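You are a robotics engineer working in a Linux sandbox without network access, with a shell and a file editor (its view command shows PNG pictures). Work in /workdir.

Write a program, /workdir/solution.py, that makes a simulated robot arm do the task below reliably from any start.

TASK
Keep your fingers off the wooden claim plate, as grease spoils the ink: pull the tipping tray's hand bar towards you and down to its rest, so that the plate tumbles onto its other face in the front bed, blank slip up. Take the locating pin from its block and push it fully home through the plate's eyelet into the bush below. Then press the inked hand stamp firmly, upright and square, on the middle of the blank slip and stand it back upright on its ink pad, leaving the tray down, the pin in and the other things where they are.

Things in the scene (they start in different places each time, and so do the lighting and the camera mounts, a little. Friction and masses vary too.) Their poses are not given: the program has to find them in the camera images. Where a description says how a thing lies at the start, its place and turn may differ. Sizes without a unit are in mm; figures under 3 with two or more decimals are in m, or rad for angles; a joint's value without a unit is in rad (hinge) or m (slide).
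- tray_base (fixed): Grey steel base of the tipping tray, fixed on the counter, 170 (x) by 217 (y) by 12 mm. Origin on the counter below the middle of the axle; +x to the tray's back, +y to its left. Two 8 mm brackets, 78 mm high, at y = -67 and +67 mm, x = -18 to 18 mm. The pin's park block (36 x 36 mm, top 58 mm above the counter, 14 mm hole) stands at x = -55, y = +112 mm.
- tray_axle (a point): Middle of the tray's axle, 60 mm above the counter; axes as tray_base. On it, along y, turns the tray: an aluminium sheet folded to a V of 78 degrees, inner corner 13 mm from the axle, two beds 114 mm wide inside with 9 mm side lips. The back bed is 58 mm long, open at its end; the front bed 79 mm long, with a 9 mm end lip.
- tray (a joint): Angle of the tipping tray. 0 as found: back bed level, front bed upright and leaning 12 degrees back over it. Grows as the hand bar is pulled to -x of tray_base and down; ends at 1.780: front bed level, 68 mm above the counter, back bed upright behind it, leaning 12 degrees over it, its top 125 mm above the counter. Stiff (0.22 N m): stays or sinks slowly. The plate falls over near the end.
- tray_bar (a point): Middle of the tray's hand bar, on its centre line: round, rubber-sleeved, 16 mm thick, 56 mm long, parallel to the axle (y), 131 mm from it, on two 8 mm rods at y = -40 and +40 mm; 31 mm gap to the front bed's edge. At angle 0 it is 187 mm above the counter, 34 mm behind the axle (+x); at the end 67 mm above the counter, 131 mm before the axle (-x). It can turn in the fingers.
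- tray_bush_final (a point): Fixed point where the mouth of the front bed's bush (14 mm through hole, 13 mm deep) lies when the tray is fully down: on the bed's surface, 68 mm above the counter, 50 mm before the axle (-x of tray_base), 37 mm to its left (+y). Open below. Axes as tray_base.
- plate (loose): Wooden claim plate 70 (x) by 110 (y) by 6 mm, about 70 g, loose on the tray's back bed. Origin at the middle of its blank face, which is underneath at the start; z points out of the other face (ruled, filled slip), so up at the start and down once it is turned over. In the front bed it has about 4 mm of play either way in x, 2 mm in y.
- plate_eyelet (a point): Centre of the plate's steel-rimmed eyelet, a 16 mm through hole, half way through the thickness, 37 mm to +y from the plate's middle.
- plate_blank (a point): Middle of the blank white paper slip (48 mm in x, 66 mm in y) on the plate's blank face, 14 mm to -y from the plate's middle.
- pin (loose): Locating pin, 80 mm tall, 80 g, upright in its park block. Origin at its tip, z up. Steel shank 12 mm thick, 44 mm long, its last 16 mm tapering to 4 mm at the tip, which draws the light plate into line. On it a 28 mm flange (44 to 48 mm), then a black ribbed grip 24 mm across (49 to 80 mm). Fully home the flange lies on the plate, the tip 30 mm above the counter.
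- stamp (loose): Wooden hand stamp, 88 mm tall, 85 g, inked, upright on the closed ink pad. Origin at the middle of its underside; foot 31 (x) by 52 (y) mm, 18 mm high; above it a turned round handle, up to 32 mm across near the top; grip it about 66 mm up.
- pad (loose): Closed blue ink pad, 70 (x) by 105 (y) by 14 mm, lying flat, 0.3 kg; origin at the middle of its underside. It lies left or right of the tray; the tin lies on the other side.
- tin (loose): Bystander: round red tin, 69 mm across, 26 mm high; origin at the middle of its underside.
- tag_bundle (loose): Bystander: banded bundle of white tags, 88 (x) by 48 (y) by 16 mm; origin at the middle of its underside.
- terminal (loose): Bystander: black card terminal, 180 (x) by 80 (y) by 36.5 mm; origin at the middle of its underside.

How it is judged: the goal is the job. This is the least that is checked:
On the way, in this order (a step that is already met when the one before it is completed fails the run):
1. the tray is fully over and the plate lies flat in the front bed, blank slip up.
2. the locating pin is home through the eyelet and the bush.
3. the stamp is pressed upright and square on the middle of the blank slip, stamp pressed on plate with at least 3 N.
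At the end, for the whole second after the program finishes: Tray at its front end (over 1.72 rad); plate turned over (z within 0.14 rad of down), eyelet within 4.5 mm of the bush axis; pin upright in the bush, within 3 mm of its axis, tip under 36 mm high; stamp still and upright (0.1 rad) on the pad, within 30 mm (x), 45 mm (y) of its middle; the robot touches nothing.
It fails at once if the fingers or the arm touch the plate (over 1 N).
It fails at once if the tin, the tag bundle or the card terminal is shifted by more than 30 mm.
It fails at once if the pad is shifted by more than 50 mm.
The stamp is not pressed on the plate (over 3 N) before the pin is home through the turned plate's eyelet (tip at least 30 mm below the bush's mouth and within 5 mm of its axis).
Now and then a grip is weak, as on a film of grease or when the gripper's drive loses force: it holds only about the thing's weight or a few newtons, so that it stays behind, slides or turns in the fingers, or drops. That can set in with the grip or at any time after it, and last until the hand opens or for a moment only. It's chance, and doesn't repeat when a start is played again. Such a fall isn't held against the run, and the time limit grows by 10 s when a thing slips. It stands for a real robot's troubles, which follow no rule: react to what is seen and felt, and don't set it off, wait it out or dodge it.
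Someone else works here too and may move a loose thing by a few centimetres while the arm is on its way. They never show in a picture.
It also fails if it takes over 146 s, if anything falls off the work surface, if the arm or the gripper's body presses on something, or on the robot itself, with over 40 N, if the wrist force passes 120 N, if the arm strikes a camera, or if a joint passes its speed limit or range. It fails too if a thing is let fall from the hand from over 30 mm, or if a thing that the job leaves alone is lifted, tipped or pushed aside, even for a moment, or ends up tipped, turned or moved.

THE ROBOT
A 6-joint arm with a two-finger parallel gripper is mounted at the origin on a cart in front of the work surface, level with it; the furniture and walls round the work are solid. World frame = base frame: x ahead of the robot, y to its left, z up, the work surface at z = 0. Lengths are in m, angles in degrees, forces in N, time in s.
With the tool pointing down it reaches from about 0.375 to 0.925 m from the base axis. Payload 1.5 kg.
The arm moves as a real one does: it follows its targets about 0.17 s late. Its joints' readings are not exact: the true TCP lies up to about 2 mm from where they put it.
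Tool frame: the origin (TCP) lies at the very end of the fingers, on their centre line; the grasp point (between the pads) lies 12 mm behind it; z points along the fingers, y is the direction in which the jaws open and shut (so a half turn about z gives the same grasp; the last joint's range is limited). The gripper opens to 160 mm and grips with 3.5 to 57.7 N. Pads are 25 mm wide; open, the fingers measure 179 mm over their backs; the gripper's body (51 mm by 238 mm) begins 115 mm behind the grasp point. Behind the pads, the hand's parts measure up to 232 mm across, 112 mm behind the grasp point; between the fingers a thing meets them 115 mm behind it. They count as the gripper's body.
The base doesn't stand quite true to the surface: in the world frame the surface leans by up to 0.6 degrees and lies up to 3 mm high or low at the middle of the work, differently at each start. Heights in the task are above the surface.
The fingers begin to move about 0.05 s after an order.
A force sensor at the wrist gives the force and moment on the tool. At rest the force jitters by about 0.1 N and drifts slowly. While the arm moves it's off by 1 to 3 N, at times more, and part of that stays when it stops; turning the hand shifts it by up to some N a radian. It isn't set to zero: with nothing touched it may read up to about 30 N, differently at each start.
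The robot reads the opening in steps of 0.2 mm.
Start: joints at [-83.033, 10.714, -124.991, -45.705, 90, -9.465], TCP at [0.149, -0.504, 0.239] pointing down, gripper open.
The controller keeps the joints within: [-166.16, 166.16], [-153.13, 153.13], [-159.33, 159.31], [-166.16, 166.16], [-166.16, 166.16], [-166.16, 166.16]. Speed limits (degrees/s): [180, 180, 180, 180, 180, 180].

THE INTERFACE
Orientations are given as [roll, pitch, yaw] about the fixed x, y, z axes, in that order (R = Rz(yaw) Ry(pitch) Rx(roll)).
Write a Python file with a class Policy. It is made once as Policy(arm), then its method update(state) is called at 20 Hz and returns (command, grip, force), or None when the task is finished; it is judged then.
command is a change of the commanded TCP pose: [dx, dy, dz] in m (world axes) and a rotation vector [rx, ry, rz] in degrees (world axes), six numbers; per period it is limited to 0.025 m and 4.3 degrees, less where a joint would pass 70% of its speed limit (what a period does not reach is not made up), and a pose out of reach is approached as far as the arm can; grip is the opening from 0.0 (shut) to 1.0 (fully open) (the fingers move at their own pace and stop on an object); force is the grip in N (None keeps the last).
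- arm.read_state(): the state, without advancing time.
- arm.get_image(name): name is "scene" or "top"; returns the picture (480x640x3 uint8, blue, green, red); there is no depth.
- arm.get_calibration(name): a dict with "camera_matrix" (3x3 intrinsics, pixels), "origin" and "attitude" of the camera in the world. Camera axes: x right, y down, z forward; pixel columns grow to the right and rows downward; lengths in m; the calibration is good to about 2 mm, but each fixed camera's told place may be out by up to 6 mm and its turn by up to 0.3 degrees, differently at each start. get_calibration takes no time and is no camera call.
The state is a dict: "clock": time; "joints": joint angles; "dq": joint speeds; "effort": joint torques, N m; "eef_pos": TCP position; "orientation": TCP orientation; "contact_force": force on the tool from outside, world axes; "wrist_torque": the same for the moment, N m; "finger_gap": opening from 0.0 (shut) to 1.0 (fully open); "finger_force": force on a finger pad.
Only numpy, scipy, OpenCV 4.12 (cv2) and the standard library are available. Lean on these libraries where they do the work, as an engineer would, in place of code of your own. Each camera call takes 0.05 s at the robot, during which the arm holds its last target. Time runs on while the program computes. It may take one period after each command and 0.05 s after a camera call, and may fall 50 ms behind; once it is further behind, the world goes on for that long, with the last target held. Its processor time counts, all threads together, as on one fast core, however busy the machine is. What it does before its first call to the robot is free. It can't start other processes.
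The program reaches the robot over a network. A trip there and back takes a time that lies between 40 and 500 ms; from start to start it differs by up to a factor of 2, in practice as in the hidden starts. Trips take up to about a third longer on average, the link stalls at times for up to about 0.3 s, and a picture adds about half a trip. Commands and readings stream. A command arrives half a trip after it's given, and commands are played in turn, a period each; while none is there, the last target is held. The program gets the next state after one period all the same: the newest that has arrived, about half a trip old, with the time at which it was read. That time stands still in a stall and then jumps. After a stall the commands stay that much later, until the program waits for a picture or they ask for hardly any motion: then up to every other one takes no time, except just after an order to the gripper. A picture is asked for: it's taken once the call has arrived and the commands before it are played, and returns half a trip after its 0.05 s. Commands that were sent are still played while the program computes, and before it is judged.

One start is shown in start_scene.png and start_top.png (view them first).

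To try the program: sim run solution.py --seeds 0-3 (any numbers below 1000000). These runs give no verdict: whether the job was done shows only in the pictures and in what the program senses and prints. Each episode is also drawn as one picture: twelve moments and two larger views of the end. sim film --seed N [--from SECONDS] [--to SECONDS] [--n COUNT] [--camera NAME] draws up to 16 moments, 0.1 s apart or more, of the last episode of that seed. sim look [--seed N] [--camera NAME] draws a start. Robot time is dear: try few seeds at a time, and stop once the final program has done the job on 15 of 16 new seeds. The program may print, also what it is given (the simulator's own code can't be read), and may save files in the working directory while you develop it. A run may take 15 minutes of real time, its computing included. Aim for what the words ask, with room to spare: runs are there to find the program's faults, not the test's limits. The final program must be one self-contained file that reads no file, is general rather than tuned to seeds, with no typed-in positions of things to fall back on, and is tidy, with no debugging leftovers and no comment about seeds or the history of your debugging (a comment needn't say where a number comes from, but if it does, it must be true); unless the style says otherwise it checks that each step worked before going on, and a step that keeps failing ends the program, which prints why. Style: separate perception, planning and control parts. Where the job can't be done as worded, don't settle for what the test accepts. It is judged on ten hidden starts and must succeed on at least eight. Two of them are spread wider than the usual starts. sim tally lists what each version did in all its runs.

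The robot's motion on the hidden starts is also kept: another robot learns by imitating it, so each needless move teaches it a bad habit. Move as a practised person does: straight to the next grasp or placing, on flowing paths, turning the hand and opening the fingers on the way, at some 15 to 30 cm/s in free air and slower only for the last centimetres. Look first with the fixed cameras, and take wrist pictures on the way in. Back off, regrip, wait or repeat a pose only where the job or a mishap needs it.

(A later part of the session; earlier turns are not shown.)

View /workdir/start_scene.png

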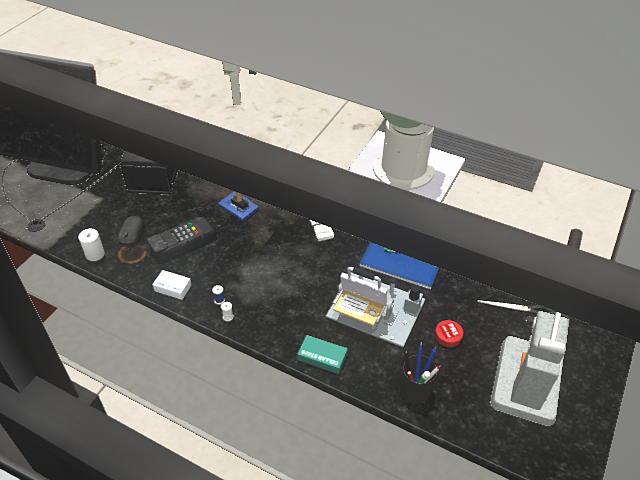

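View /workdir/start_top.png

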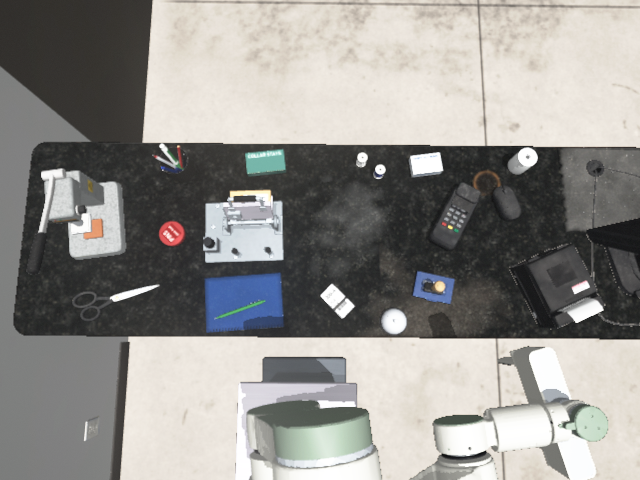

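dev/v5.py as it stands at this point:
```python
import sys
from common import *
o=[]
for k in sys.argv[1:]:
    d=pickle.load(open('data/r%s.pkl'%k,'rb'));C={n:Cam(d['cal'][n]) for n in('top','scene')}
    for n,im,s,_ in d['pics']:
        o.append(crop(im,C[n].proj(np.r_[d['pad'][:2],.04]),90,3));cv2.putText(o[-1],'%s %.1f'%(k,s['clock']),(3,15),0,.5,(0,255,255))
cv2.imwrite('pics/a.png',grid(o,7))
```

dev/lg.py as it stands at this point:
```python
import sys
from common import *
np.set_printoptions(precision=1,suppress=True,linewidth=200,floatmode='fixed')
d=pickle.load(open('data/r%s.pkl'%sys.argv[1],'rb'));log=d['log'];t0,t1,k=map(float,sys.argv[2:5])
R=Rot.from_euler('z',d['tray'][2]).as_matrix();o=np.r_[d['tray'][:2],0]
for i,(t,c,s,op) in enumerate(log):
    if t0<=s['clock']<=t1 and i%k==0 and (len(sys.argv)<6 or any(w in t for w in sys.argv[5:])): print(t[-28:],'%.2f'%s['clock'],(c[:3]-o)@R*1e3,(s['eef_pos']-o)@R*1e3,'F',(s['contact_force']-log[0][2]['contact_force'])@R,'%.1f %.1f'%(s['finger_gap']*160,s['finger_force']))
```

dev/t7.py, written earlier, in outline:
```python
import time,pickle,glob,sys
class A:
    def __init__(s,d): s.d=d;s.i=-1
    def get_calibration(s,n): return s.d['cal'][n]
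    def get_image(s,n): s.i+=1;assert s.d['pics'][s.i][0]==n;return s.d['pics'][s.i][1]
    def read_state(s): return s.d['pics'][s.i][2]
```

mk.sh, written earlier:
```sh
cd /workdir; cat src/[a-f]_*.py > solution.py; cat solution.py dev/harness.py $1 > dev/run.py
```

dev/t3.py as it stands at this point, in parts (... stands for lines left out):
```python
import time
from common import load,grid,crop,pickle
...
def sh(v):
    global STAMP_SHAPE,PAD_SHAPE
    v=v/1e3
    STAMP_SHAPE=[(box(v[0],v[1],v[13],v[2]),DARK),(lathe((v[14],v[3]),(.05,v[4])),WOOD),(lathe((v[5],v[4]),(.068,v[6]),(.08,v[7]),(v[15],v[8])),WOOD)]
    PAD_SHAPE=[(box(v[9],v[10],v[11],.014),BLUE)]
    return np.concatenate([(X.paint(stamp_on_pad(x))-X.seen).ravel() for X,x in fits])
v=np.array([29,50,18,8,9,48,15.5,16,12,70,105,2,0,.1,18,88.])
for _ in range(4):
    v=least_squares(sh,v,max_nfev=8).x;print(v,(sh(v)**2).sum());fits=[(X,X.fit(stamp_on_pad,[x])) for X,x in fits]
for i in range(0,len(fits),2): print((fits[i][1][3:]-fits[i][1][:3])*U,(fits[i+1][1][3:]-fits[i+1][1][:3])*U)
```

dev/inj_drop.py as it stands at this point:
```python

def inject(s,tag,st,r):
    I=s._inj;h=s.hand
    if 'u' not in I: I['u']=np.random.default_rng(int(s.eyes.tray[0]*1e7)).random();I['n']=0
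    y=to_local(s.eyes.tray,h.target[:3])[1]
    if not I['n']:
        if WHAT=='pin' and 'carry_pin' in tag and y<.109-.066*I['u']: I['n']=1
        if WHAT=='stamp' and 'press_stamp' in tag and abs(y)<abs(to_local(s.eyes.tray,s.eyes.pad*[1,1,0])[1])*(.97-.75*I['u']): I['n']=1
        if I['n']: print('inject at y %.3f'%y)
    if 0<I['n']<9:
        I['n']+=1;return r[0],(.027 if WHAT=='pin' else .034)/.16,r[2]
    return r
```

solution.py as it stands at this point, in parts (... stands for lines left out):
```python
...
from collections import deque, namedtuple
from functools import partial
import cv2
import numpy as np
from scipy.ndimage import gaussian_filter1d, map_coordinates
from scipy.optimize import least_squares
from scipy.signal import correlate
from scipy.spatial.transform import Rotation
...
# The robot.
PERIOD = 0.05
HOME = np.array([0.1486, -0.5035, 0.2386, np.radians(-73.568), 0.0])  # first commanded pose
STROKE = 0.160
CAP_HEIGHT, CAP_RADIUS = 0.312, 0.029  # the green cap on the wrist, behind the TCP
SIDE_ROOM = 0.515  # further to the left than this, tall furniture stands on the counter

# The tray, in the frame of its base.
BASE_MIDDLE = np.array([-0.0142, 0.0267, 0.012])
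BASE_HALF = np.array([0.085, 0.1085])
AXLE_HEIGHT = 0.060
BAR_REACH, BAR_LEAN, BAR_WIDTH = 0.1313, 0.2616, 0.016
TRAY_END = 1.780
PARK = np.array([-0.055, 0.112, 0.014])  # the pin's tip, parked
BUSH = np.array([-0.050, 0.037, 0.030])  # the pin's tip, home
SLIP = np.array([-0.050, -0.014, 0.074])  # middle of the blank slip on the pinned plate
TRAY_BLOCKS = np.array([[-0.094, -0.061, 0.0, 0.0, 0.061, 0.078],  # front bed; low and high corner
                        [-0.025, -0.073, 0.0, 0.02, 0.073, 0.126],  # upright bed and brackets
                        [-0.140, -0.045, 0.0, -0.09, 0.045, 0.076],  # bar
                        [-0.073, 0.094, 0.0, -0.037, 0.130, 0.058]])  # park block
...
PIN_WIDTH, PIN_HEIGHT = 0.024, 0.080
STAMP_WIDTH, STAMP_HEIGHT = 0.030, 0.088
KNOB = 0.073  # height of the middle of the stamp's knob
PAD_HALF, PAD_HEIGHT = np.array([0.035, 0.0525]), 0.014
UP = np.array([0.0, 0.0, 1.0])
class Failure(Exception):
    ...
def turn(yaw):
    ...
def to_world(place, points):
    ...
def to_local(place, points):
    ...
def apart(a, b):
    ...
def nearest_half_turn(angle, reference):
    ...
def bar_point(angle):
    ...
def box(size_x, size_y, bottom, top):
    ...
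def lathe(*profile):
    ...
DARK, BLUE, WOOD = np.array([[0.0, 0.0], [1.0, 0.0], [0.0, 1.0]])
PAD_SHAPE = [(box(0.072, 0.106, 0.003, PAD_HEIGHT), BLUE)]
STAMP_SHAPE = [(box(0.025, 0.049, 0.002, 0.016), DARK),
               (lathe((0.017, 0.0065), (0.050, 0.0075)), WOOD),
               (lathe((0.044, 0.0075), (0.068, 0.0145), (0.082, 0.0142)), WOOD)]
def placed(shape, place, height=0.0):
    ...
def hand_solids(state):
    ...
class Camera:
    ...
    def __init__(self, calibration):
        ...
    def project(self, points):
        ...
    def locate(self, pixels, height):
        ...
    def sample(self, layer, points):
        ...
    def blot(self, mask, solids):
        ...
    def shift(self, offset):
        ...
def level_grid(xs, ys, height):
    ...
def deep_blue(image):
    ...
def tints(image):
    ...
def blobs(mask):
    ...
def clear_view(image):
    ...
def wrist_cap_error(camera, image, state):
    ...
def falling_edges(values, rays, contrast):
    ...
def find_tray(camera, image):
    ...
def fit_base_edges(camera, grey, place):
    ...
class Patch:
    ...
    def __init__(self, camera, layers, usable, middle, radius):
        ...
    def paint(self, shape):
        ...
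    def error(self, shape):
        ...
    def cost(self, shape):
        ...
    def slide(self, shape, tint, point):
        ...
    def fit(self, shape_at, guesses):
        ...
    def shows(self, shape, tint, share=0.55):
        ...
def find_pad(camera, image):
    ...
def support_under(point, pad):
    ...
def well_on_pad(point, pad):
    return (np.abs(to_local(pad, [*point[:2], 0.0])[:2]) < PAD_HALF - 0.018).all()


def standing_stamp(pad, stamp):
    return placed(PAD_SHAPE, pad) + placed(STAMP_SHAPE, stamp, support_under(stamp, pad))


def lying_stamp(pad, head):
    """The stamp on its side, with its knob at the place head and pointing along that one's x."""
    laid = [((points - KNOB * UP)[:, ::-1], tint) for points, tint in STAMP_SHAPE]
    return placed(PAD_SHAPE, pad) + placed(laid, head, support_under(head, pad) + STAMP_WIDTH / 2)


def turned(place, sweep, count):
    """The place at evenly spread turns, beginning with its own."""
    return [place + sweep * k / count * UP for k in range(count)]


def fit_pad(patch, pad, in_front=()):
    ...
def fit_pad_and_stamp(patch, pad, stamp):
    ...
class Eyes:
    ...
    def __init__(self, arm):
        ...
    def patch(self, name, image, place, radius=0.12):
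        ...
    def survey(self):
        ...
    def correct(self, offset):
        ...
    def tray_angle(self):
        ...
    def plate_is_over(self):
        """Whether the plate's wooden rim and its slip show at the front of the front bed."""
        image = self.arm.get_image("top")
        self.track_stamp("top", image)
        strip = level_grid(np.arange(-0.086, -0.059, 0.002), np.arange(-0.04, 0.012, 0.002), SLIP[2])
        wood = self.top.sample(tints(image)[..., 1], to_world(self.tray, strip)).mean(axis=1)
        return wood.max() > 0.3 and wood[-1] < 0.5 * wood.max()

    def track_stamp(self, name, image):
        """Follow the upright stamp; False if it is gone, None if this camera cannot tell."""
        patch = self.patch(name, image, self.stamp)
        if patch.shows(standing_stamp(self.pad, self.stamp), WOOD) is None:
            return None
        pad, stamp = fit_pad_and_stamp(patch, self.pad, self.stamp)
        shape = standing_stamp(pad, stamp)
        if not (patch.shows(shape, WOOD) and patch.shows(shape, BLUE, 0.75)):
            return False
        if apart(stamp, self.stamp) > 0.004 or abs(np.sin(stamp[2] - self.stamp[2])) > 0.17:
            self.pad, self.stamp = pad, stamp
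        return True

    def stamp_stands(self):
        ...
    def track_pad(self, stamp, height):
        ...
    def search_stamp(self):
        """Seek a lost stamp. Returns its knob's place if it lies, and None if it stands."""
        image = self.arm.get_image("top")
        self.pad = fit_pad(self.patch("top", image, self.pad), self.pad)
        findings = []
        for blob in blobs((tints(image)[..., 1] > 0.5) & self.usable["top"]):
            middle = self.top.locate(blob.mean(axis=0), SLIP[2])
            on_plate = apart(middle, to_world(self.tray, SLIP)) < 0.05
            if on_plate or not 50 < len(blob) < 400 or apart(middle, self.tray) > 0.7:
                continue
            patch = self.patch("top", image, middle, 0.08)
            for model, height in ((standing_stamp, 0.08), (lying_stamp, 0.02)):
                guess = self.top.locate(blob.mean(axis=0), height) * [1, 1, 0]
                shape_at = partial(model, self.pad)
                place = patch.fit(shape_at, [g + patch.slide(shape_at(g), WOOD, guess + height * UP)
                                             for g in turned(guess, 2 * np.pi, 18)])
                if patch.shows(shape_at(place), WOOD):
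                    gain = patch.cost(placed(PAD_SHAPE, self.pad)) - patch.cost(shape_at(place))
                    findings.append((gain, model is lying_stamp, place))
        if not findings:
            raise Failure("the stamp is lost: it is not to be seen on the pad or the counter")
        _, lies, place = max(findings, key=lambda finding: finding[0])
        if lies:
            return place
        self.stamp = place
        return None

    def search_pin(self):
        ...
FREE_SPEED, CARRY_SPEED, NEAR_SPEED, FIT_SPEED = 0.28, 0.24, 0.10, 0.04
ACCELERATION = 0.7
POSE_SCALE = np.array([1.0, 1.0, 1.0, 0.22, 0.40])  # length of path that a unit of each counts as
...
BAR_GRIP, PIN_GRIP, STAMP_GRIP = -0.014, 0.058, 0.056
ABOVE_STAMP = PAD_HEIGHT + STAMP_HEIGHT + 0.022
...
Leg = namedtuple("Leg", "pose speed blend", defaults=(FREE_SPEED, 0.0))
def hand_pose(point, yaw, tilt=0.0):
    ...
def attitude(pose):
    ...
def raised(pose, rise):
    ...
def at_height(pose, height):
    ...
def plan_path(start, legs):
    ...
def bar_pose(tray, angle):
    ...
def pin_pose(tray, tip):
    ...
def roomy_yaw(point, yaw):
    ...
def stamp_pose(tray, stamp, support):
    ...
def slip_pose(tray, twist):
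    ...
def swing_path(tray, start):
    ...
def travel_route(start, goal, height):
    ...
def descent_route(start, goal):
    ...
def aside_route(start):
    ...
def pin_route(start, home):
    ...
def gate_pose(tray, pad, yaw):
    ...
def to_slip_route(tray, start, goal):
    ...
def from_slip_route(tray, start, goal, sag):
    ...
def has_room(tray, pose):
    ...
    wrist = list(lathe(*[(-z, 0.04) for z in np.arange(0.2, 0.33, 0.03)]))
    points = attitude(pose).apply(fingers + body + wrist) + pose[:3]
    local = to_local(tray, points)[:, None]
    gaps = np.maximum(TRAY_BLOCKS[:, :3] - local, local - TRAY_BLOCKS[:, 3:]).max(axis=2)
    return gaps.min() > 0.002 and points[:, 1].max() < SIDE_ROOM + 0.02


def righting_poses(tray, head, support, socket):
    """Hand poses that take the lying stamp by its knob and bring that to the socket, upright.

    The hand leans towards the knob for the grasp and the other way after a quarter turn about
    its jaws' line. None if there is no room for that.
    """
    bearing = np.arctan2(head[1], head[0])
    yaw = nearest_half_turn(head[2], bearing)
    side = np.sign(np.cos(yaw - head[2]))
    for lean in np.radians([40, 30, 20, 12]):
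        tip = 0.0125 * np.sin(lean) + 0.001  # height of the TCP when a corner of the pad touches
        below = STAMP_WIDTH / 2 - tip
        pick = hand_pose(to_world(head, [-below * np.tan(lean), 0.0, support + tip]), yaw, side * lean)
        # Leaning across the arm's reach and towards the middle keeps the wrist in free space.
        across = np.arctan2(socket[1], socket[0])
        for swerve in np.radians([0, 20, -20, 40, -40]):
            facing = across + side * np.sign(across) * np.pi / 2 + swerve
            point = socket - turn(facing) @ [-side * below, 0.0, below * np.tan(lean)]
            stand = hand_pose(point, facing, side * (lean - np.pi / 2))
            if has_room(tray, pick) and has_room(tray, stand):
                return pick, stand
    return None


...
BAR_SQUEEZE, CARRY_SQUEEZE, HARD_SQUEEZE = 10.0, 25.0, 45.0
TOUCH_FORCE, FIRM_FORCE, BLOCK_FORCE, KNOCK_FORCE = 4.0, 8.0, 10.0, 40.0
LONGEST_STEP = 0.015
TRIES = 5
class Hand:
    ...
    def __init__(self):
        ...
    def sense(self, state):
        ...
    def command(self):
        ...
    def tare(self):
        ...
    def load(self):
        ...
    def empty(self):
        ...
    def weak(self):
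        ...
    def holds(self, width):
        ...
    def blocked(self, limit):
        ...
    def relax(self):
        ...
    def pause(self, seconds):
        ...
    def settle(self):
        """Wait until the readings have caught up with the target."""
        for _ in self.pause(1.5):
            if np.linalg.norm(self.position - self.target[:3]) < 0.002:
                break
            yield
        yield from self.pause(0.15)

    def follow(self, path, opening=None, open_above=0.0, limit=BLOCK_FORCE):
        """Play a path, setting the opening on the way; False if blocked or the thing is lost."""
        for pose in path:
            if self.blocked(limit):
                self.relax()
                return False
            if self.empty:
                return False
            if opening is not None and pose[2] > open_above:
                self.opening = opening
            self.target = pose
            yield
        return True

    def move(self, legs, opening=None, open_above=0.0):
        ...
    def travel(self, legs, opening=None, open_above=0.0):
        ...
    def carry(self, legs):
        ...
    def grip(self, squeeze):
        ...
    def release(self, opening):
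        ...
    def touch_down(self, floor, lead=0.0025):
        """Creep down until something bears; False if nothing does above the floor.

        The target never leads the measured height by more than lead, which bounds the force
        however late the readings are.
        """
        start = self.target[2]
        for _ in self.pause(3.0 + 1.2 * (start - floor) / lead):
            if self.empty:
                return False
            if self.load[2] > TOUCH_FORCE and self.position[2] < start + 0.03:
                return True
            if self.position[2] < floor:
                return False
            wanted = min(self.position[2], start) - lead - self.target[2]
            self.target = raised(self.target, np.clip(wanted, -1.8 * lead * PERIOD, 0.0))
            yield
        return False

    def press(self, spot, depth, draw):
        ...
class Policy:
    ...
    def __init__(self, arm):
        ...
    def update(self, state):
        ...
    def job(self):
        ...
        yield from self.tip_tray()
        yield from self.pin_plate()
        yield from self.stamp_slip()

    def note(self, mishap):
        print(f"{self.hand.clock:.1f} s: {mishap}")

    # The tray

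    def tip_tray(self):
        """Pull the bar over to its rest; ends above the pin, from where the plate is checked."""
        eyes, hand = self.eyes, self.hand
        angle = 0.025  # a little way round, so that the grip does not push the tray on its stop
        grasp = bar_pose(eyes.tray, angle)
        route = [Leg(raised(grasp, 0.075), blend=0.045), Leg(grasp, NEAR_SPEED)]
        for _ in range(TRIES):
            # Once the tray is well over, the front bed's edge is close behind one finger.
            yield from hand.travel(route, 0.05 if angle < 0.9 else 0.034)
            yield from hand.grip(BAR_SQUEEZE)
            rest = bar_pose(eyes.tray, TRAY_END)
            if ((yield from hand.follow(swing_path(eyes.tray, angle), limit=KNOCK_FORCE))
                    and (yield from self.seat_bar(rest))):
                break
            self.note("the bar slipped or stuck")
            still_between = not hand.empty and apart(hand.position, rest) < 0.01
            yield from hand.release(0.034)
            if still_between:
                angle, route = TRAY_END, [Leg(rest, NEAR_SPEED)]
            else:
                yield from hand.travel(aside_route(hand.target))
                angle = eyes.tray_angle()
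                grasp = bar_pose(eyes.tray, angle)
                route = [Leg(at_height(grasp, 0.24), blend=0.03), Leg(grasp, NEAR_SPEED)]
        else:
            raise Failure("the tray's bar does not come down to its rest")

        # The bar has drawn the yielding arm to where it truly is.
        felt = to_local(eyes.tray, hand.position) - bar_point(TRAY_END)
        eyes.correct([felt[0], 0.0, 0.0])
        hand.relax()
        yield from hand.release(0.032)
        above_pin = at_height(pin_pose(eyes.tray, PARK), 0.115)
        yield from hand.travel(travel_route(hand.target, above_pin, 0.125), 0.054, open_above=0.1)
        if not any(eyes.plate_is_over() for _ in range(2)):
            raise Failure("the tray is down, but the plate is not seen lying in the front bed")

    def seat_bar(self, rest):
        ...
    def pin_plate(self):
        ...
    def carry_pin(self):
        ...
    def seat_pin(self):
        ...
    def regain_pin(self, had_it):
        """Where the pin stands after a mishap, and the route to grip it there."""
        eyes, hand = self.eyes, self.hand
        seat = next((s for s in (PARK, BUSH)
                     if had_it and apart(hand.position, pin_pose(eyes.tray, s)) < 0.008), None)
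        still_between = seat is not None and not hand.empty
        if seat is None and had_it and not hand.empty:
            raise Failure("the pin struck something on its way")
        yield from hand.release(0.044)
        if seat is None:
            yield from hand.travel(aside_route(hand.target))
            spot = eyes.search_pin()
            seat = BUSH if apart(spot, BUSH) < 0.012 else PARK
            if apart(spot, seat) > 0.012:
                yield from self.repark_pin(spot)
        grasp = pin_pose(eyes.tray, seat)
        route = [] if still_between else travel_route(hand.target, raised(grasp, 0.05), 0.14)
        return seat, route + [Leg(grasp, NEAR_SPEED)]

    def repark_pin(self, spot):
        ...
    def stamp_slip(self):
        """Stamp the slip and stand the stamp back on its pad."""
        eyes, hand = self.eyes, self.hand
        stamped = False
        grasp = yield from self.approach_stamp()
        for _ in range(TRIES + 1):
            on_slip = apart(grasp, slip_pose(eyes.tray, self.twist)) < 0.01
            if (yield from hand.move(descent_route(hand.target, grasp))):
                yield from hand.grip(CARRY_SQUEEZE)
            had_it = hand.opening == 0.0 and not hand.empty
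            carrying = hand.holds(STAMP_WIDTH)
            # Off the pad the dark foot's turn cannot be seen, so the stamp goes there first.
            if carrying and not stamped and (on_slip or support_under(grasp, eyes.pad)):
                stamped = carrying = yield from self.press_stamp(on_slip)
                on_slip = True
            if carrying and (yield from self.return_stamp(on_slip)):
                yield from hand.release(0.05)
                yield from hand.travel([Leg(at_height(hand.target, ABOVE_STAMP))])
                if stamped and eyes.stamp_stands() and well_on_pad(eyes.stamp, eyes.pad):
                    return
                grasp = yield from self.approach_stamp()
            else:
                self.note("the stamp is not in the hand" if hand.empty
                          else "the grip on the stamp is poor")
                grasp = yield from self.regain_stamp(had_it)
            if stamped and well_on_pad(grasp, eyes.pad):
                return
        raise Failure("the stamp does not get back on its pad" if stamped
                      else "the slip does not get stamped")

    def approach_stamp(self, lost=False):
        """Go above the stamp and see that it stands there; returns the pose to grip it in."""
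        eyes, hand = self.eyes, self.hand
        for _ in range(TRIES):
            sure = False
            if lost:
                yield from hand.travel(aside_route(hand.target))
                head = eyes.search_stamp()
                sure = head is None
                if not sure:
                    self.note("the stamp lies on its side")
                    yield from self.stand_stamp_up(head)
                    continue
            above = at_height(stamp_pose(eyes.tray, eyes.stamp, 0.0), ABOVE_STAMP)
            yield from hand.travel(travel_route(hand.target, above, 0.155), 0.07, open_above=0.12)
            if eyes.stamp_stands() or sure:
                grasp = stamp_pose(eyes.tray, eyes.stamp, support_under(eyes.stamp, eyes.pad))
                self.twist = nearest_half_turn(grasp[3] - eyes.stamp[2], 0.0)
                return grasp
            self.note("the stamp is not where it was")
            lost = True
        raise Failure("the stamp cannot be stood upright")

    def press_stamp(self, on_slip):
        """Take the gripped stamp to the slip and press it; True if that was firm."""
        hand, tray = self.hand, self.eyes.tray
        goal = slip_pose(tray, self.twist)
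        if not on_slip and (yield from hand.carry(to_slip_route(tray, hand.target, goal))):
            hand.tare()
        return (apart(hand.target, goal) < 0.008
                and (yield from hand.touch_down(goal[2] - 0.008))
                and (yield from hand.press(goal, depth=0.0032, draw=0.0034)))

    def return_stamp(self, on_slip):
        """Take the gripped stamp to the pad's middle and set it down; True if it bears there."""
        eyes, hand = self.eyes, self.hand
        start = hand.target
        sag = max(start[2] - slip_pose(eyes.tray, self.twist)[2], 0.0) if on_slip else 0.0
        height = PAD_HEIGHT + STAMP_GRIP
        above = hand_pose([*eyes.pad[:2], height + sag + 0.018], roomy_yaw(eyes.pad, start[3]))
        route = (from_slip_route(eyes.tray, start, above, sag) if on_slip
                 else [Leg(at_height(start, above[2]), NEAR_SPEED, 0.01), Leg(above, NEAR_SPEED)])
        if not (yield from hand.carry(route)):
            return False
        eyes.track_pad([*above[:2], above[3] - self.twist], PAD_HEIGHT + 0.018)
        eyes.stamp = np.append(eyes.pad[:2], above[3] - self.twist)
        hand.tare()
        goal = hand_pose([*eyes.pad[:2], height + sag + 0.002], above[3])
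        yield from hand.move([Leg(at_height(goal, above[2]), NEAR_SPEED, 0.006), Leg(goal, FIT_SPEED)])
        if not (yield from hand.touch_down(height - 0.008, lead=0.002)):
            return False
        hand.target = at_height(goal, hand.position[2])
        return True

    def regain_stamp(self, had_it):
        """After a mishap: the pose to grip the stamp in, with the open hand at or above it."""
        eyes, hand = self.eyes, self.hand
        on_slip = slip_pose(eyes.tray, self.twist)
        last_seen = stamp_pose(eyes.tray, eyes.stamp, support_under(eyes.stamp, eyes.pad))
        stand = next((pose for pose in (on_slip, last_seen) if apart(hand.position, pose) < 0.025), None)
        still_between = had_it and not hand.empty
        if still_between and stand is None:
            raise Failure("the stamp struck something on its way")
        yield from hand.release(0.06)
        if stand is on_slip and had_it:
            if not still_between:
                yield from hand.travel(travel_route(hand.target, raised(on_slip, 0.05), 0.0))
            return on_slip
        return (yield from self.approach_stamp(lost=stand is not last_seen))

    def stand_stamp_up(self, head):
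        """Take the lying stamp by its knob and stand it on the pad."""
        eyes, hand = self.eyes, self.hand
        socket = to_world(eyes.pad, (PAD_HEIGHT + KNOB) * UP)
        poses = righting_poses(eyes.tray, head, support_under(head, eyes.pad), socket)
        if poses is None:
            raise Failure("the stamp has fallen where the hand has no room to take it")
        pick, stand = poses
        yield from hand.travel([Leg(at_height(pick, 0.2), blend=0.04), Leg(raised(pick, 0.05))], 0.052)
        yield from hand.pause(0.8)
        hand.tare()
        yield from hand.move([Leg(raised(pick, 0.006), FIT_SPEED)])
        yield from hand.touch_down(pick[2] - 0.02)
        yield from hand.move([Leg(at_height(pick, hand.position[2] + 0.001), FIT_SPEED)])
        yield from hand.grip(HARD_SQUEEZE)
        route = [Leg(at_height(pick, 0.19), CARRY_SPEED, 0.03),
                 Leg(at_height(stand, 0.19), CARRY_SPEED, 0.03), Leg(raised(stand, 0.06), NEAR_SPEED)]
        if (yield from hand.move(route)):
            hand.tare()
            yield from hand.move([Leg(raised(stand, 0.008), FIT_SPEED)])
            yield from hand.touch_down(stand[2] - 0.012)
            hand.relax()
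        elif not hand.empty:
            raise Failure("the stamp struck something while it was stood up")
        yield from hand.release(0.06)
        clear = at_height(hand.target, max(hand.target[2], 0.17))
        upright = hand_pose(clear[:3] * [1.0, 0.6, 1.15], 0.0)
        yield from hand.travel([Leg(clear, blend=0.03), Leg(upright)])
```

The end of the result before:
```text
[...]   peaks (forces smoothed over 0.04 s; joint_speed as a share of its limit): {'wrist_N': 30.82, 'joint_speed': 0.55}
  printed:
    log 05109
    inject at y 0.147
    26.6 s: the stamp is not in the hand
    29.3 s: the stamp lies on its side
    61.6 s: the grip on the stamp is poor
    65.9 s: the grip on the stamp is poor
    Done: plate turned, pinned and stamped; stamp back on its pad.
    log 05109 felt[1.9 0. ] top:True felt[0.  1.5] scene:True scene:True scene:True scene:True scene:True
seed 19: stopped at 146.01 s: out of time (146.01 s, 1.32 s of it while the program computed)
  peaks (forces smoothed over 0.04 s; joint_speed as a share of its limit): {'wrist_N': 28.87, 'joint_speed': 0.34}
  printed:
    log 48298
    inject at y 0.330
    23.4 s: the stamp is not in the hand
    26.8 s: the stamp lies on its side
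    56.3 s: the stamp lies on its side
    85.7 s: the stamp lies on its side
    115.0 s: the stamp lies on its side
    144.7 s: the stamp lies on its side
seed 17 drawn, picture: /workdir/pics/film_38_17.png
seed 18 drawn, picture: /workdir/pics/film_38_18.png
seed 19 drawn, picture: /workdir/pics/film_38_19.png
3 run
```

```bash
cd /workdir; python3 dev/v5.py 55470 05109 48298; for k in 55470 05109 48298; do cp data/r$k.pkl data/rs$k.pkl; done; python3 dev/lg.py 48298 27 56 14; echo; python3 dev/lg.py 05109 56 72 8
```

View /workdir/pics/a.png

```text
_stamp_up/travel/move/follow 27.51 [-149.9 -448.4  239.9] [-149.5 -449.2  240.0] F [-0.4 -0.0 -0.4] 59.9 0.0
_stamp_up/travel/move/follow 28.20 [-167.8 -304.1  233.0] [-152.8 -429.9  238.7] F [-1.6 -1.5 -1.4] 52.0 0.0
_stamp_up/travel/move/follow 28.92 [-190.9 -118.6  224.0] [-173.8 -252.3  231.9] F [-1.1  1.2  0.3] 52.0 0.0
_stamp_up/travel/move/follow 29.61 [-214.0   67.0  215.0] [-192.6  -71.4  226.1] F [-2.1 -0.0 -1.4] 52.0 0.0
_stamp_up/travel/move/follow 30.29 [-237.1  252.5  206.1] [-201.4  112.1  228.8] F [-0.1  1.5 -1.6] 52.0 0.0
_stamp_up/travel/move/follow 31.00 [-252.7  377.8  122.1] [-225.5  300.6  219.2] F [-0.6 -0.9 -0.7] 52.0 0.0
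h_stamp/stand_stamp_up/pause 31.70 [-252.7  377.8   57.2] [-236.6  380.6   96.0] F [ 0.8 -0.2 -1.7] 52.0 0.0
p/stand_stamp_up/move/follow 32.41 [-252.7  377.8   56.2] [-236.0  380.2   72.1] F [-0.3 -0.1 -0.4] 52.0 0.0
p/stand_stamp_up/move/follow 33.11 [-252.7  377.8   29.1] [-236.7  379.2   63.3] F [-0.1  0.9 -0.0] 52.0 0.0
mp/stand_stamp_up/touch_down 33.80 [-252.7  377.8   12.3] [-236.4  379.6   36.1] F [-0.2  0.1 -0.7] 52.0 0.0
mp/stand_stamp_up/touch_down 34.51 [-252.7  377.8   10.7] [-236.4  379.6   25.7] F [-0.1  0.1 -0.1] 52.0 0.0
mp/stand_stamp_up/touch_down 35.22 [-252.7  377.8   10.7] [-236.4  379.5   24.9] F [-0.2 -0.2 -0.3] 52.0 0.0
mp/stand_stamp_up/touch_down 35.90 [-252.7  377.8   10.7] [-236.4  379.5   24.9] F [-0.3  0.0 -0.3] 52.0 0.0
mp/stand_stamp_up/touch_down 36.60 [-252.7  377.8   10.7] [-236.4  379.5   24.9] F [-0.4  0.1 -0.3] 52.0 0.0
mp/stand_stamp_up/touch_down 37.31 [-252.7  377.8   10.7] [-236.4  379.5   24.9] F [-0.4 -0.0 -0.3] 52.0 0.0
mp/stand_stamp_up/touch_down 38.01 [-252.7  377.8   10.7] [-236.4  379.5   24.9] F [-0.3  0.0 -0.4] 52.0 0.0
mp/stand_stamp_up/touch_down 38.72 [-252.7  377.8   10.7] [-236.4  379.5   24.9] F [-0.2 -0.1 -0.3] 52.0 0.0
mp/stand_stamp_up/touch_down 39.41 [-252.7  377.8   10.7] [-236.4  379.5   24.9] F [-0.3 -0.1 -0.3] 52.0 0.0
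mp/stand_stamp_up/touch_down 40.11 [-252.7  377.8   10.7] [-236.4  379.5   24.9] F [-0.2 -0.1 -0.4] 52.0 0.0
mp/stand_stamp_up/touch_down 40.81 [-252.7  377.8   10.7] [-236.4  379.5   24.9] F [-0.3 -0.2 -0.3] 52.0 0.0
mp/stand_stamp_up/touch_down 41.52 [-252.7  377.8   10.7] [-236.4  379.5   24.9] F [-0.3 -0.1 -0.3] 52.0 0.0
mp/stand_stamp_up/touch_down 42.20 [-252.7  377.8   10.7] [-236.4  379.5   24.9] F [-0.2  0.0 -0.4] 52.0 0.0
mp/stand_stamp_up/touch_down 42.90 [-252.7  377.8   10.7] [-236.4  379.5   24.9] F [-0.2  0.0 -0.3] 52.0 0.0
mp/stand_stamp_up/touch_down 43.62 [-252.7  377.8   10.7] [-236.4  379.5   24.9] F [-0.3  0.0 -0.2] 52.0 0.0
mp/stand_stamp_up/touch_down 44.31 [-252.7  377.8   10.7] [-236.4  379.5   24.9] F [-0.2  0.1 -0.4] 52.0 0.0
mp/stand_stamp_up/touch_down 45.01 [-252.7  377.8   10.7] [-236.4  379.5   24.9] F [-0.3 -0.1 -0.3] 52.0 0.0
mp/stand_stamp_up/touch_down 45.71 [-252.7  377.8   10.7] [-236.4  379.5   24.9] F [-0.3 -0.1 -0.3] 52.0 0.0
mp/stand_stamp_up/touch_down 46.42 [-252.7  377.8   10.7] [-236.4  379.5   24.9] F [-0.3 -0.0 -0.3] 52.0 0.0
mp/stand_stamp_up/touch_down 47.11 [-252.7  377.8   10.7] [-236.4  379.5   24.9] F [-0.1 -0.1 -0.3] 52.0 0.0
mp/stand_stamp_up/touch_down 47.81 [-252.7  377.8   10.7] [-236.4  379.5   24.9] F [-0.3 -0.0 -0.2] 52.0 0.0
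mp/stand_stamp_up/touch_down 48.52 [-252.7  377.8   10.7] [-236.4  379.5   24.9] F [-0.3 -0.1 -0.4] 52.0 0.0
p/stand_stamp_up/move/follow 49.20 [-252.7  377.8   11.9] [-236.4  379.5   24.9] F [-0.2  0.0 -0.5] 52.0 0.0
ch_stamp/stand_stamp_up/grip 49.89 [-252.7  377.8   25.9] [-236.3  379.8   32.0] F [-0.1  0.6  0.3] 52.0 0.0
stand_stamp_up/release/pause 50.60 [-252.7  377.8   25.9] [-236.5  379.5   39.7] F [-0.3  0.1 -0.5] 0.4 0.0
_stamp_up/travel/move/follow 51.31 [-252.7  377.8   34.3] [-236.4  379.5   39.9] F [-0.4  0.2 -0.4] 56.7 0.0
_stamp_up/travel/move/follow 52.01 [-246.8  351.7  174.5] [-236.9  378.8   80.1] F [ 0.5  0.3 -2.2] 59.9 0.0
_stamp_up/travel/move/follow 52.72 [-223.6  247.1  192.4] [-225.0  323.2  194.0] F [ 1.0  0.6 -0.3] 59.9 0.0
ach_stamp/travel/move/follow 53.42 [-219.5  228.5  217.8] [-205.7  233.1  209.6] F [ 0.3 -0.7 -0.5] 59.9 0.0
ach_stamp/travel/move/follow 54.11 [-201.4   52.7  236.7] [-198.2  198.1  250.4] F [-0.3  1.0  1.0] 59.9 0.0
ach_stamp/travel/move/follow 54.81 [-181.4 -142.3  238.0] [-179.1    4.7  252.7] F [-1.2  0.5 -1.2] 59.9 0.0
ach_stamp/travel/move/follow 55.52 [-161.3 -337.2  239.3] [-159.9 -191.8  253.3] F [-0.4  0.8 -0.9] 59.9 0.0

ach_stamp/travel/move/follow 56.20 [-126.5  -91.0  195.2] [-120.2 -288.6  223.0] F [ 1.2 -0.6  0.0] 70.1 0.0
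ach_stamp/travel/move/follow 56.61 [-129.6   18.0  180.3] [-123.0 -179.6  208.5] F [ 1.8 -2.0  0.9] 70.1 0.0
ach_stamp/travel/move/follow 57.00 [-132.8  127.0  165.4] [-125.5  -73.7  194.9] F [ 2.7 -0.8 -1.3] 70.1 0.0
ach_stamp/travel/move/follow 57.41 [-135.9  236.0  150.4] [-129.6   35.4  179.3] F [ 0.9 -2.3  1.2] 70.1 0.0
ach_stamp/travel/move/follow 57.79 [-139.1  345.0  135.5] [-132.4  139.7  165.0] F [ 0.3 -2.7  0.1] 70.1 0.0
ach_stamp/travel/move/follow 58.20 [-141.4  424.4  124.6] [-135.4  251.1  149.7] F [-0.6 -1.5 -1.1] 70.1 0.0
stamp_slip/move/follow 59.48 [-141.5  429.1  115.8] [-141.4  428.6  124.0] F [ 1.4 -1.7 -0.1] 70.1 0.0
stamp_slip/move/follow 59.87 [-141.5  429.1   76.3] [-141.6  429.0  123.9] F [ 1.5 -2.1 -0.0] 70.1 0.0
stamp_slip/grip 60.28 [-141.5  429.1   70.0] [-141.5  429.2  106.0] F [ 0.9 -1.3 -0.1] 70.1 0.0
stamp_slip/grip 60.68 [-141.5  429.1   70.0] [-142.1  428.5   72.4] F [ 1.4 -2.1 -0.8] 70.1 0.0
lip/press_stamp/carry/follow 61.08 [-141.5  429.1   70.4] [-141.3  429.4   70.7] F [ 1.0 -1.7  1.0] 29.3 25.0
ress_stamp/carry/move/follow 61.48 [-141.5  429.1   70.8] [-141.4  429.2   70.2] F [ 0.9 -2.0  1.5] 29.3 19.6
p/regain_stamp/release/pause 61.88 [-141.5  429.1   70.0] [-141.8  428.8   70.2] F [ 1.8 -1.5  0.2] 29.3 19.6
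ach_stamp/travel/move/follow 62.27 [-141.5  429.1   92.3] [-141.7  429.0   70.7] F [ 1.3 -2.0  0.5] 36.2 0.0
ach_stamp/travel/move/follow 62.67 [-141.5  429.1  124.0] [-141.8  428.9   69.9] F [ 1.5 -1.5  0.4] 59.9 0.0
stamp_slip/move/follow 63.96 [-141.5  429.1   95.8] [-141.7  429.0  123.8] F [ 1.2 -1.7 -0.1] 70.1 0.0
stamp_slip/move/follow 64.36 [-141.5  429.1   70.0] [-140.8  429.8  123.2] F [ 1.0 -1.5  0.8] 70.1 0.0
stamp_slip/grip 64.76 [-141.5  429.1   70.0] [-141.7  428.9   86.7] F [ 1.9 -1.1 -0.5] 70.1 0.0
stamp_slip/grip 65.15 [-141.5  429.1   70.0] [-141.3  429.3   70.7] F [ 0.9 -1.1  0.5] 44.8 0.0
ess_stamp/carry/settle/pause 65.56 [-141.5  429.1   71.6] [-141.3  429.3   70.4] F [ 1.2 -1.3  1.3] 29.5 11.8
p/regain_stamp/release/pause 65.94 [-141.5  429.1   70.0] [-141.5  429.1   70.1] F [ 1.4 -1.4  1.3] 29.5 11.7
ach_stamp/travel/move/follow 66.35 [-141.5  429.1   71.6] [-142.1  428.6   70.7] F [ 1.5 -1.5 -0.7] 29.5 11.7
ach_stamp/travel/move/follow 66.76 [-141.5  429.1  119.5] [-141.8  428.9   70.0] F [ 1.5 -1.8 -0.3] 59.3 0.0
stamp_slip/move/follow 68.04 [-141.5  429.1  115.8] [-141.8  428.9  123.4] F [ 1.5 -1.8  0.0] 70.1 0.0
stamp_slip/move/follow 68.45 [-141.5  429.1   76.3] [-141.6  429.0  123.9] F [ 1.8 -2.0 -0.2] 70.1 0.0
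stamp_slip/grip 68.84 [-141.5  429.1   70.0] [-141.2  429.4  108.2] F [ 1.2 -1.5 -0.3] 70.1 0.0
stamp_slip/grip 69.23 [-141.5  429.1   70.0] [-142.2  428.4   72.6] F [ 1.3 -1.9 -0.6] 70.1 0.0
lip/press_stamp/carry/follow 69.65 [-141.5  429.1   70.4] [-141.2  429.4   70.8] F [ 1.0 -2.2  1.2] 29.3 25.0
lip/press_stamp/carry/follow 70.04 [-139.6  421.5  122.9] [-141.0  429.6   70.8] F [ 0.4 -2.4  5.5] 29.3 25.0
lip/press_stamp/carry/follow 70.43 [-121.4  348.3  151.7] [-143.2  427.5   70.5] F [ 1.2 -1.1 -1.4] 29.7 6.1
lip/press_stamp/carry/follow 70.85 [-101.6  268.6  163.3] [-135.7  411.3  135.5] F [ 0.7 -0.8  0.3] 29.1 25.0
lip/press_stamp/carry/follow 71.23 [-81.8 188.8 174.9] [-119.0  336.6  153.5] F [ 1.0 -1.7 -2.1] 29.1 25.0
lip/press_stamp/carry/follow 71.64 [-62.1 108.6 186.4] [-98.8 255.3 165.8] F [ 1.6 -1.0 -1.4] 29.1 25.0
```

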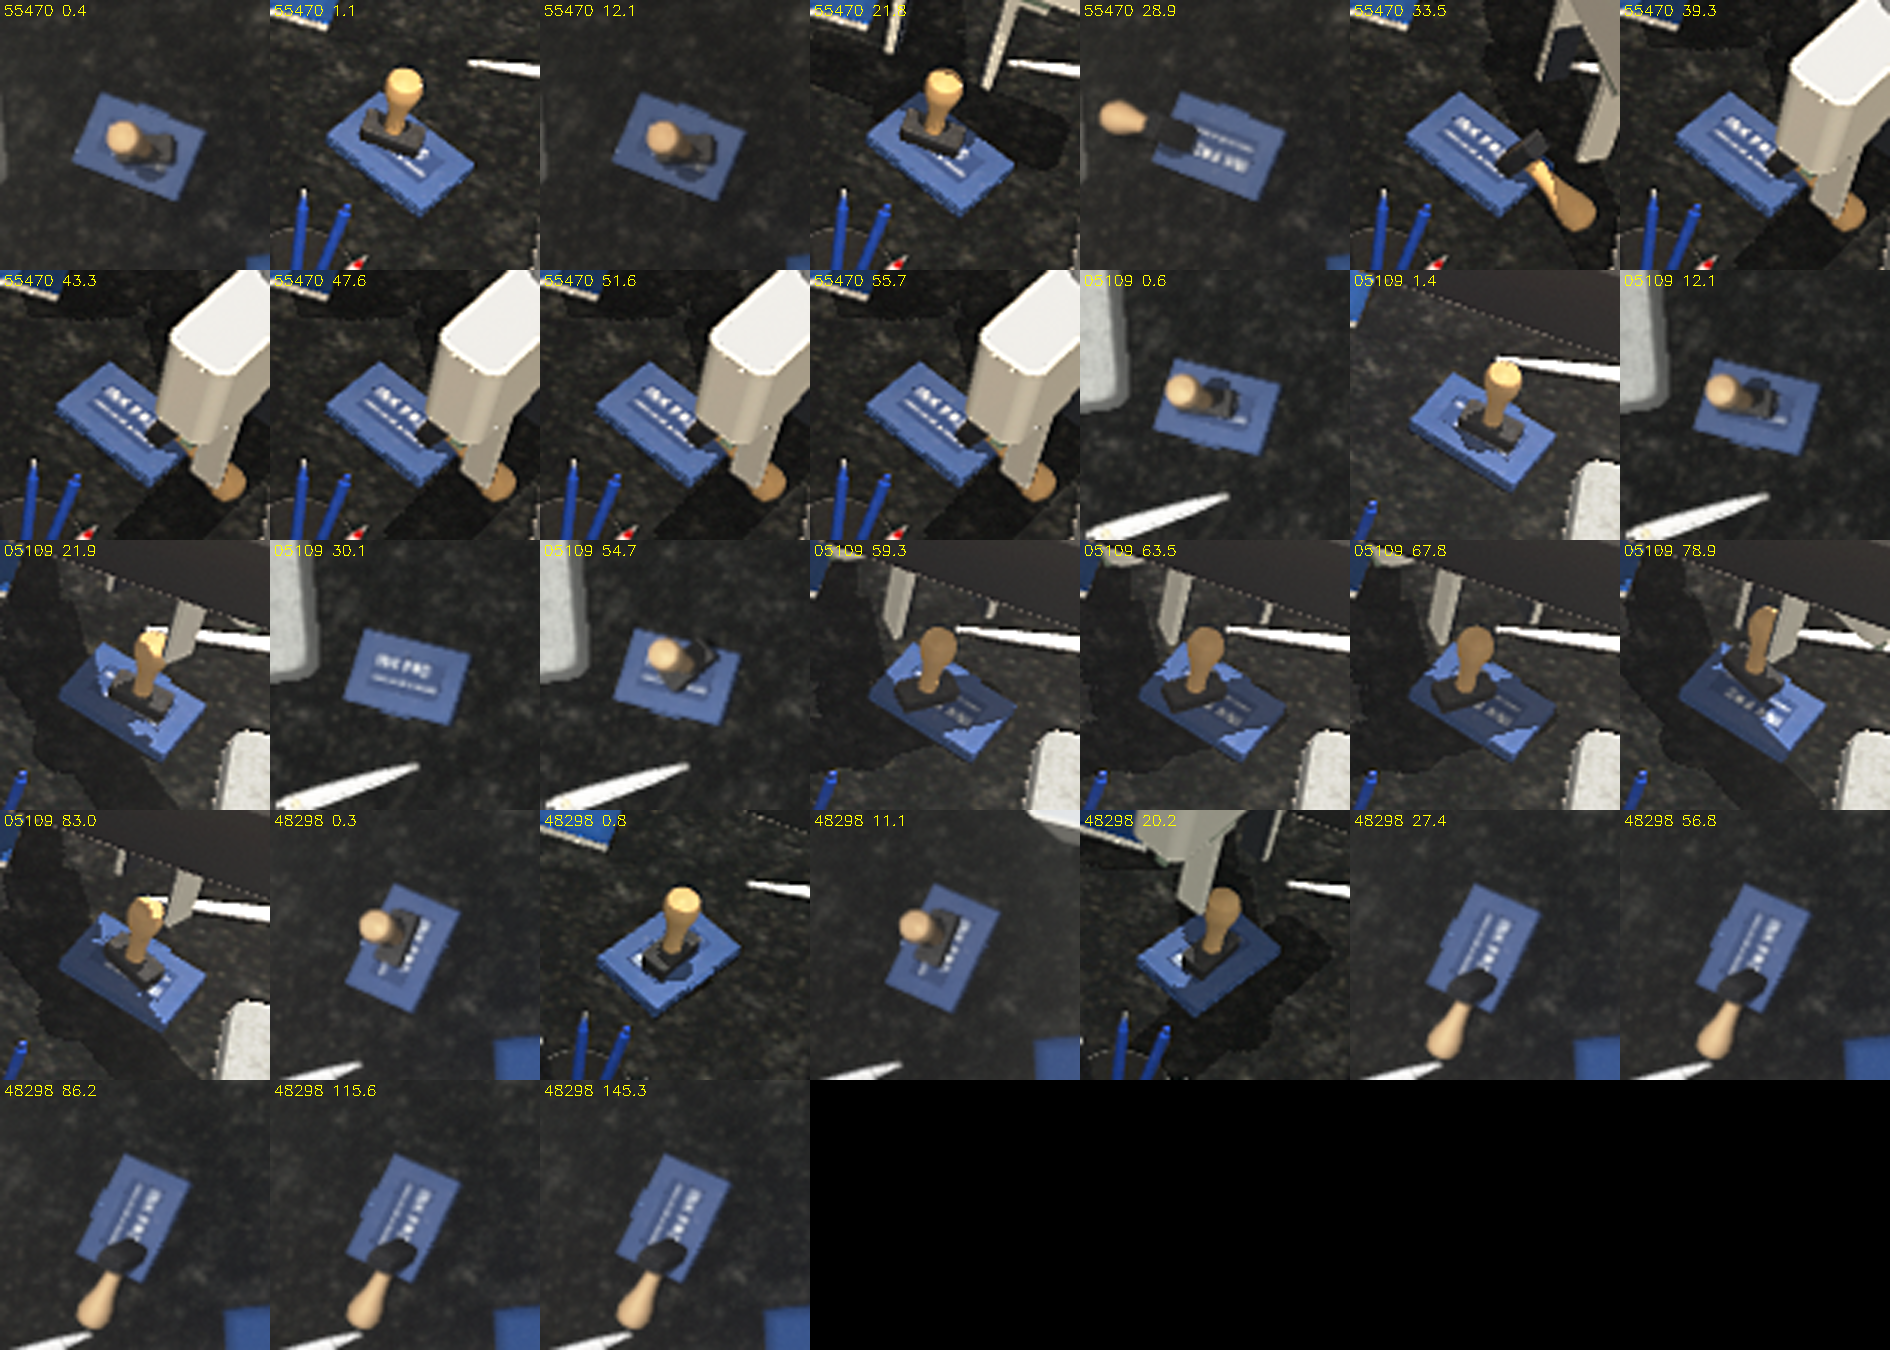

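```bash
cd /workdir; cat > dev/ed.py <<'E'
def ed(f,*prs):
    s=open(f).read()
    for a,b in prs:
        assert a in s,(f,a);s=s.replace(a,b)
    open(f,'w').write(s)
def between(f,a,b):
    s=open(f).read();i=s.index(a);return s[i:s.index(b,i)] if b else s[i:]
A,B,C,P,H,J=['src/'+n+'.py' for n in('a_head','b_perc','c_eyes','d_plan','e_hand','f_job')]
E
PYTHONPATH=dev python3 - <<'E'
from ed import *
ed(B,(between(B,'def lying_stamp','def turned'),'''def droop(pad, head):
    """The angle by which a lying stamp's handle slopes down from its foot to its knob."""
    length = KNOB - 0.009
    foot = to_world(head, [-length, 0.0, 0.0])
    return np.arcsin((support_under(foot, pad) - support_under(head, pad) + 0.005) / length)


def lying_stamp(pad, head):
    """The stamp on its side, with its knob at the place head and pointing along that one's x."""
    over = Rotation.from_euler("y", np.pi / 2 + droop(pad, head))
    laid = [(over.apply(points - KNOB * UP), tint) for points, tint in STAMP_SHAPE]
    return placed(PAD_SHAPE, pad) + placed(laid, head, support_under(head, pad) + STAMP_WIDTH / 2)


'''))
ed(C,('patch.shows(shape, WOOD) and','patch.shows(shape, WOOD, 0.6 if name == "top" else 0.78)\n                and'),
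('''        image = self.arm.get_image("top")
        self.pad = fit_pad''','''        image, side_image = (self.arm.get_image(name) for name in self.cameras)
        self.pad = fit_pad'''),
('''            for model, height in''','''            views = patch, self.patch("scene", side_image, middle, 0.10)
            for model, height in'''),
('gain = patch.cost(placed(PAD_SHAPE, self.pad)) - patch.cost(shape_at(place))','gain = sum(view.cost(placed(PAD_SHAPE, self.pad)) - view.cost(shape_at(place))\n                               for view in views)'),
('patch.shows(shape_at(place), WOOD)','patch.shows(shape_at(place), WOOD, 0.45)'))
ed(P,(between(P,'def righting_poses',None),'''def righting_poses(tray, pad, head):
    """Hand poses that take the lying stamp by its knob and stand it on the pad; None if no room.

    The hand leans towards the knob for the grasp, and the other way once it has swung about
    its jaws' line.
    """
    yaw = nearest_half_turn(head[2], np.arctan2(head[1], head[0]))
    side = np.sign(np.cos(yaw - head[2]))
    knob = to_world(head, (support_under(head, pad) + STAMP_WIDTH / 2) * UP)
    socket = to_world(pad, (PAD_HEIGHT + KNOB) * UP)
    # Leaning across the arm's reach and towards the middle keeps the wrist in free space.
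    bearing = np.arctan2(pad[1], pad[0])
    facing = bearing + side * np.sign(bearing) * np.pi / 2

    def holding(point, yaw, tilt):
        pose = hand_pose(point, yaw, tilt)
        return pose + hand_pose(attitude(pose).apply(0.007 * UP), 0.0)

    for lean in np.radians([42, 32, 22, 12]):
        back = min(np.pi / 2 + droop(pad, head) - lean, np.radians(75))
        for swerve in np.radians([0, 20, -20, 40, -40]):
            poses = holding(knob, yaw, side * lean), holding(socket, facing + swerve, -side * back)
            if all(has_room(tray, pose) for pose in poses):
                return poses
    return None


'''))
ed(H,('    def follow(','''    def true_up(self):
        """In free air, make up any part of the last move that was out of the arm's reach."""
        yield from self.settle()
        if np.linalg.norm(self.position - self.target[:3]) > 0.004:
            goal = self.target
            self.relax()
            self.sent = self.target
            yield from self.move([Leg(goal, NEAR_SPEED)])

    def follow('''),('TRIES = 5','TRIES = 7'),('self.pause(3.0 + 1.2 * (start - floor) / lead)','self.pause(2.5 + (start - floor) / lead)'))
ed(J,('TRIES + 1','TRIES'),
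(between(J,'        socket = to_world(eyes.pad','        if poses is None'),'        poses = righting_poses(eyes.tray, eyes.pad, head)\n'),
(between(J,'        yield from hand.travel([Leg(at_height(pick, 0.2)','        hand.tare()'),'''        upright = hand_pose([*pick[:2], 0.19], pick[3])
        yield from hand.travel([Leg(upright, blend=0.04), Leg(at_height(pick, 0.15), blend=0.03),
                                Leg(raised(pick, 0.05))], 0.052)
        yield from hand.true_up()
'''),
('''        if (yield from hand.move(route)):
            hand.tare()''','''        if (yield from hand.move(route)):
            yield from hand.true_up()
            hand.tare()'''),
('yield from hand.travel(aside_route(hand.target))','yield from self.stand_back()'),
('''    # The tray
''','''    def stand_back(self):
        """Clear the cameras' view, to seek something that was lost."""
        yield from self.hand.travel(aside_route(self.hand.target))
        yield from self.hand.true_up()

    # The tray
'''),
('''        for _ in range(TRIES):
            sure = False''','''        for _ in range(4):
            sure = False'''),
(between(J,'        if stand is on_slip and had_it','        return (yield from self.approach_stamp(lost'),'''        if still_between and not (stamped and stand is last_seen):
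            return hand_pose(stand[:3], hand.target[3])
        if had_it and stand is on_slip:
            yield from hand.travel(travel_route(hand.target, raised(on_slip, 0.05), 0.0))
            return on_slip
'''),('regain_stamp(had_it)','regain_stamp(had_it, stamped)'),('regain_stamp(self, had_it)','regain_stamp(self, had_it, stamped)'),
('lost=stand is not last_seen','lost=stand is not last_seen or not had_it'),('''        yield from hand.release(0.06)
        if still_between and not''','''        yield from hand.release(0.05)
        if still_between and not'''))
E
cat > dev/t8.py <<'E'
from t7 import *
for k in '30755 00867 12113 89876'.split():
    d=pickle.load(open('data/rp%s.pkl'%k,'rb'));a=A(d);e=Eyes(a);e.survey();a.i=len(d['pics'])-3
    try: print(k,e.search_pin()*1e3)
    except Failure as f: print(f)
    a.i=len(d['pics'])-3;print(e.tray_angle())
d=pickle.load(open('data/rs55470.pkl','rb'));a=A(d);e=Eyes(a);e.survey();a.i=3;h=e.search_stamp();print(h*U,righting_poses(e.tray,e.pad,h))
a.i=4;print(e.stamp_stands())
E
cat > dev/inj_mix.py <<'E'

def inject(s,tag,st,r):
    I=s._inj;h=s.hand;e=s.eyes
    k='%05d'%(int(s._a.get_calibration('top')['origin'][0]*1e7)%100000)
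    I.setdefault('n',0);x,y,z=to_local(e.tray,h.target[:3])
    if not I['n']:
        if k=='48298' and 'press_stamp' in tag and y<.335: I['n']=1;I['w']=.034
        if k=='00867' and 'carry_pin' in tag and y<.073: I['n']=1;I['w']=.027
        if k=='12113' and 'return_stamp' in tag and y>.22: I['n']=1;I['w']=.034
        if k=='89876' and 'carry_pin' not in tag and 'pin_plate/grip' in tag and 'b' not in I: I['b']=1;BUSH[0]+=.008
        if k=='30755' and tag=='tip_tray/follow' and x<-.02 and 'b' not in I:
            I['b']=1;o=h.sense
            def sense(st):
                o(st)
                if h.opening==0: h.gap=0.
                else: h.sense=o
            h.sense=sense
        if I['n']: print('inject at y %.3f'%y)
    if 0<I['n']<9:
        I['n']+=1;return r[0],I['w']/.16,r[2]
    return r
E
sh dev/mk.sh dev/inj_mix.py; OPENBLAS_NUM_THREADS=1 python3 dev/t8.py && sim run dev/run.py --seeds 12,13,14,15,19
```

```text
30755 [-60. 106.  88.]
1.78
00867 [-56.  71.  88.]
1.78
12113 [-57. 113.  88.]
1.78
the pin has fallen over where the fingers cannot take it safely
1.78
[564.8 446.1 327.5] (array([ 0.6,  0.4,  0. , -0.6,  0.7]), array([ 0.5,  0.4,  0.1,  2.2, -0.9]))
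False
seed 12: ran (46.08 s, 0.6 s of it while the program computed)
  peaks (forces smoothed over 0.04 s; joint_speed as a share of its limit): {'wrist_N': 26.06, 'joint_speed': 0.34}
  printed:
    log 30755
    6.6 s: the bar slipped or stuck
    Done: plate turned, pinned and stamped; stamp back on its pad.
    log 30755 felt[-3.8  0. ] top:True felt[0.  0.7] scene:True scene:True
seed 13: ran (41.57 s, 0.47 s of it while the program computed)
  peaks (forces smoothed over 0.04 s; joint_speed as a share of its limit): {'wrist_N': 23.13, 'joint_speed': 0.35}
  printed:
    log 00867
    inject at y 0.070
    16.9 s: the pin is not in the hand
    19.2 s: the pin is not in the hand
    24.1 s: the pin leans beside the tray
    34.5 s: the pin is not in the hand
    Stopped: the pin has fallen over where the fingers cannot take it safely.
    log 00867 felt[-3.  0.] top:True felt[ 0. -0.]
seed 14: ran (66.53 s, 0.82 s of it while the program computed)
  peaks (forces smoothed over 0.04 s; joint_speed as a share of its limit): {'wrist_N': 31.37, 'joint_speed': 0.57}
  printed:
    log 12113
    inject at y 0.222
    29.6 s: the stamp is not in the hand
    34.4 s: the stamp lies on its side
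    Done: plate turned, pinned and stamped; stamp back on its pad.
    log 12113 felt[1.6 0. ] top:True felt[ 0. -1.] scene:True scene:True
seed 15: ran (29.42 s, 0.48 s of it while the program computed)
  peaks (forces smoothed over 0.04 s; joint_speed as a share of its limit): {'wrist_N': 109.19, 'joint_speed': 0.34}
  printed:
    log 89876
    15.5 s: the pin's tip missed the hole
    18.6 s: the pin's tip missed the hole
    19.1 s: the pin's tip missed the hole
    21.6 s: the pin's tip missed the hole
    21.9 s: the pin's tip missed the hole
    22.2 s: the pin's tip missed the hole
    25.0 s: the pin's tip missed the hole
    27.4 s: the pin's tip missed the hole
    Stopped: the pin's tip does not find the hole.
    log 89876 felt[2.6 0. ] top:True felt[ 0.  -1.3]
seed 19: ran (47.37 s, 0.77 s of it while the program computed)
  peaks (forces smoothed over 0.04 s; joint_speed as a share of its limit): {'wrist_N': 29.01, 'joint_speed': 0.33}
  printed:
    log 48298
    inject at y 0.330
    23.3 s: the stamp is not in the hand
    Done: plate turned, pinned and stamped; stamp back on its pad.
    log 48298 felt[1.8 0. ] top:True felt[0.  0.2] scene:True scene:True scene:True
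seed 12 drawn, picture: /workdir/pics/film_43_12.png
seed 13 drawn, picture: /workdir/pics/film_43_13.png
seed 14 drawn, picture: /workdir/pics/film_43_14.png
seed 15 drawn, picture: /workdir/pics/film_43_15.png
seed 19 drawn, picture: /workdir/pics/film_43_19.png
5 run
```

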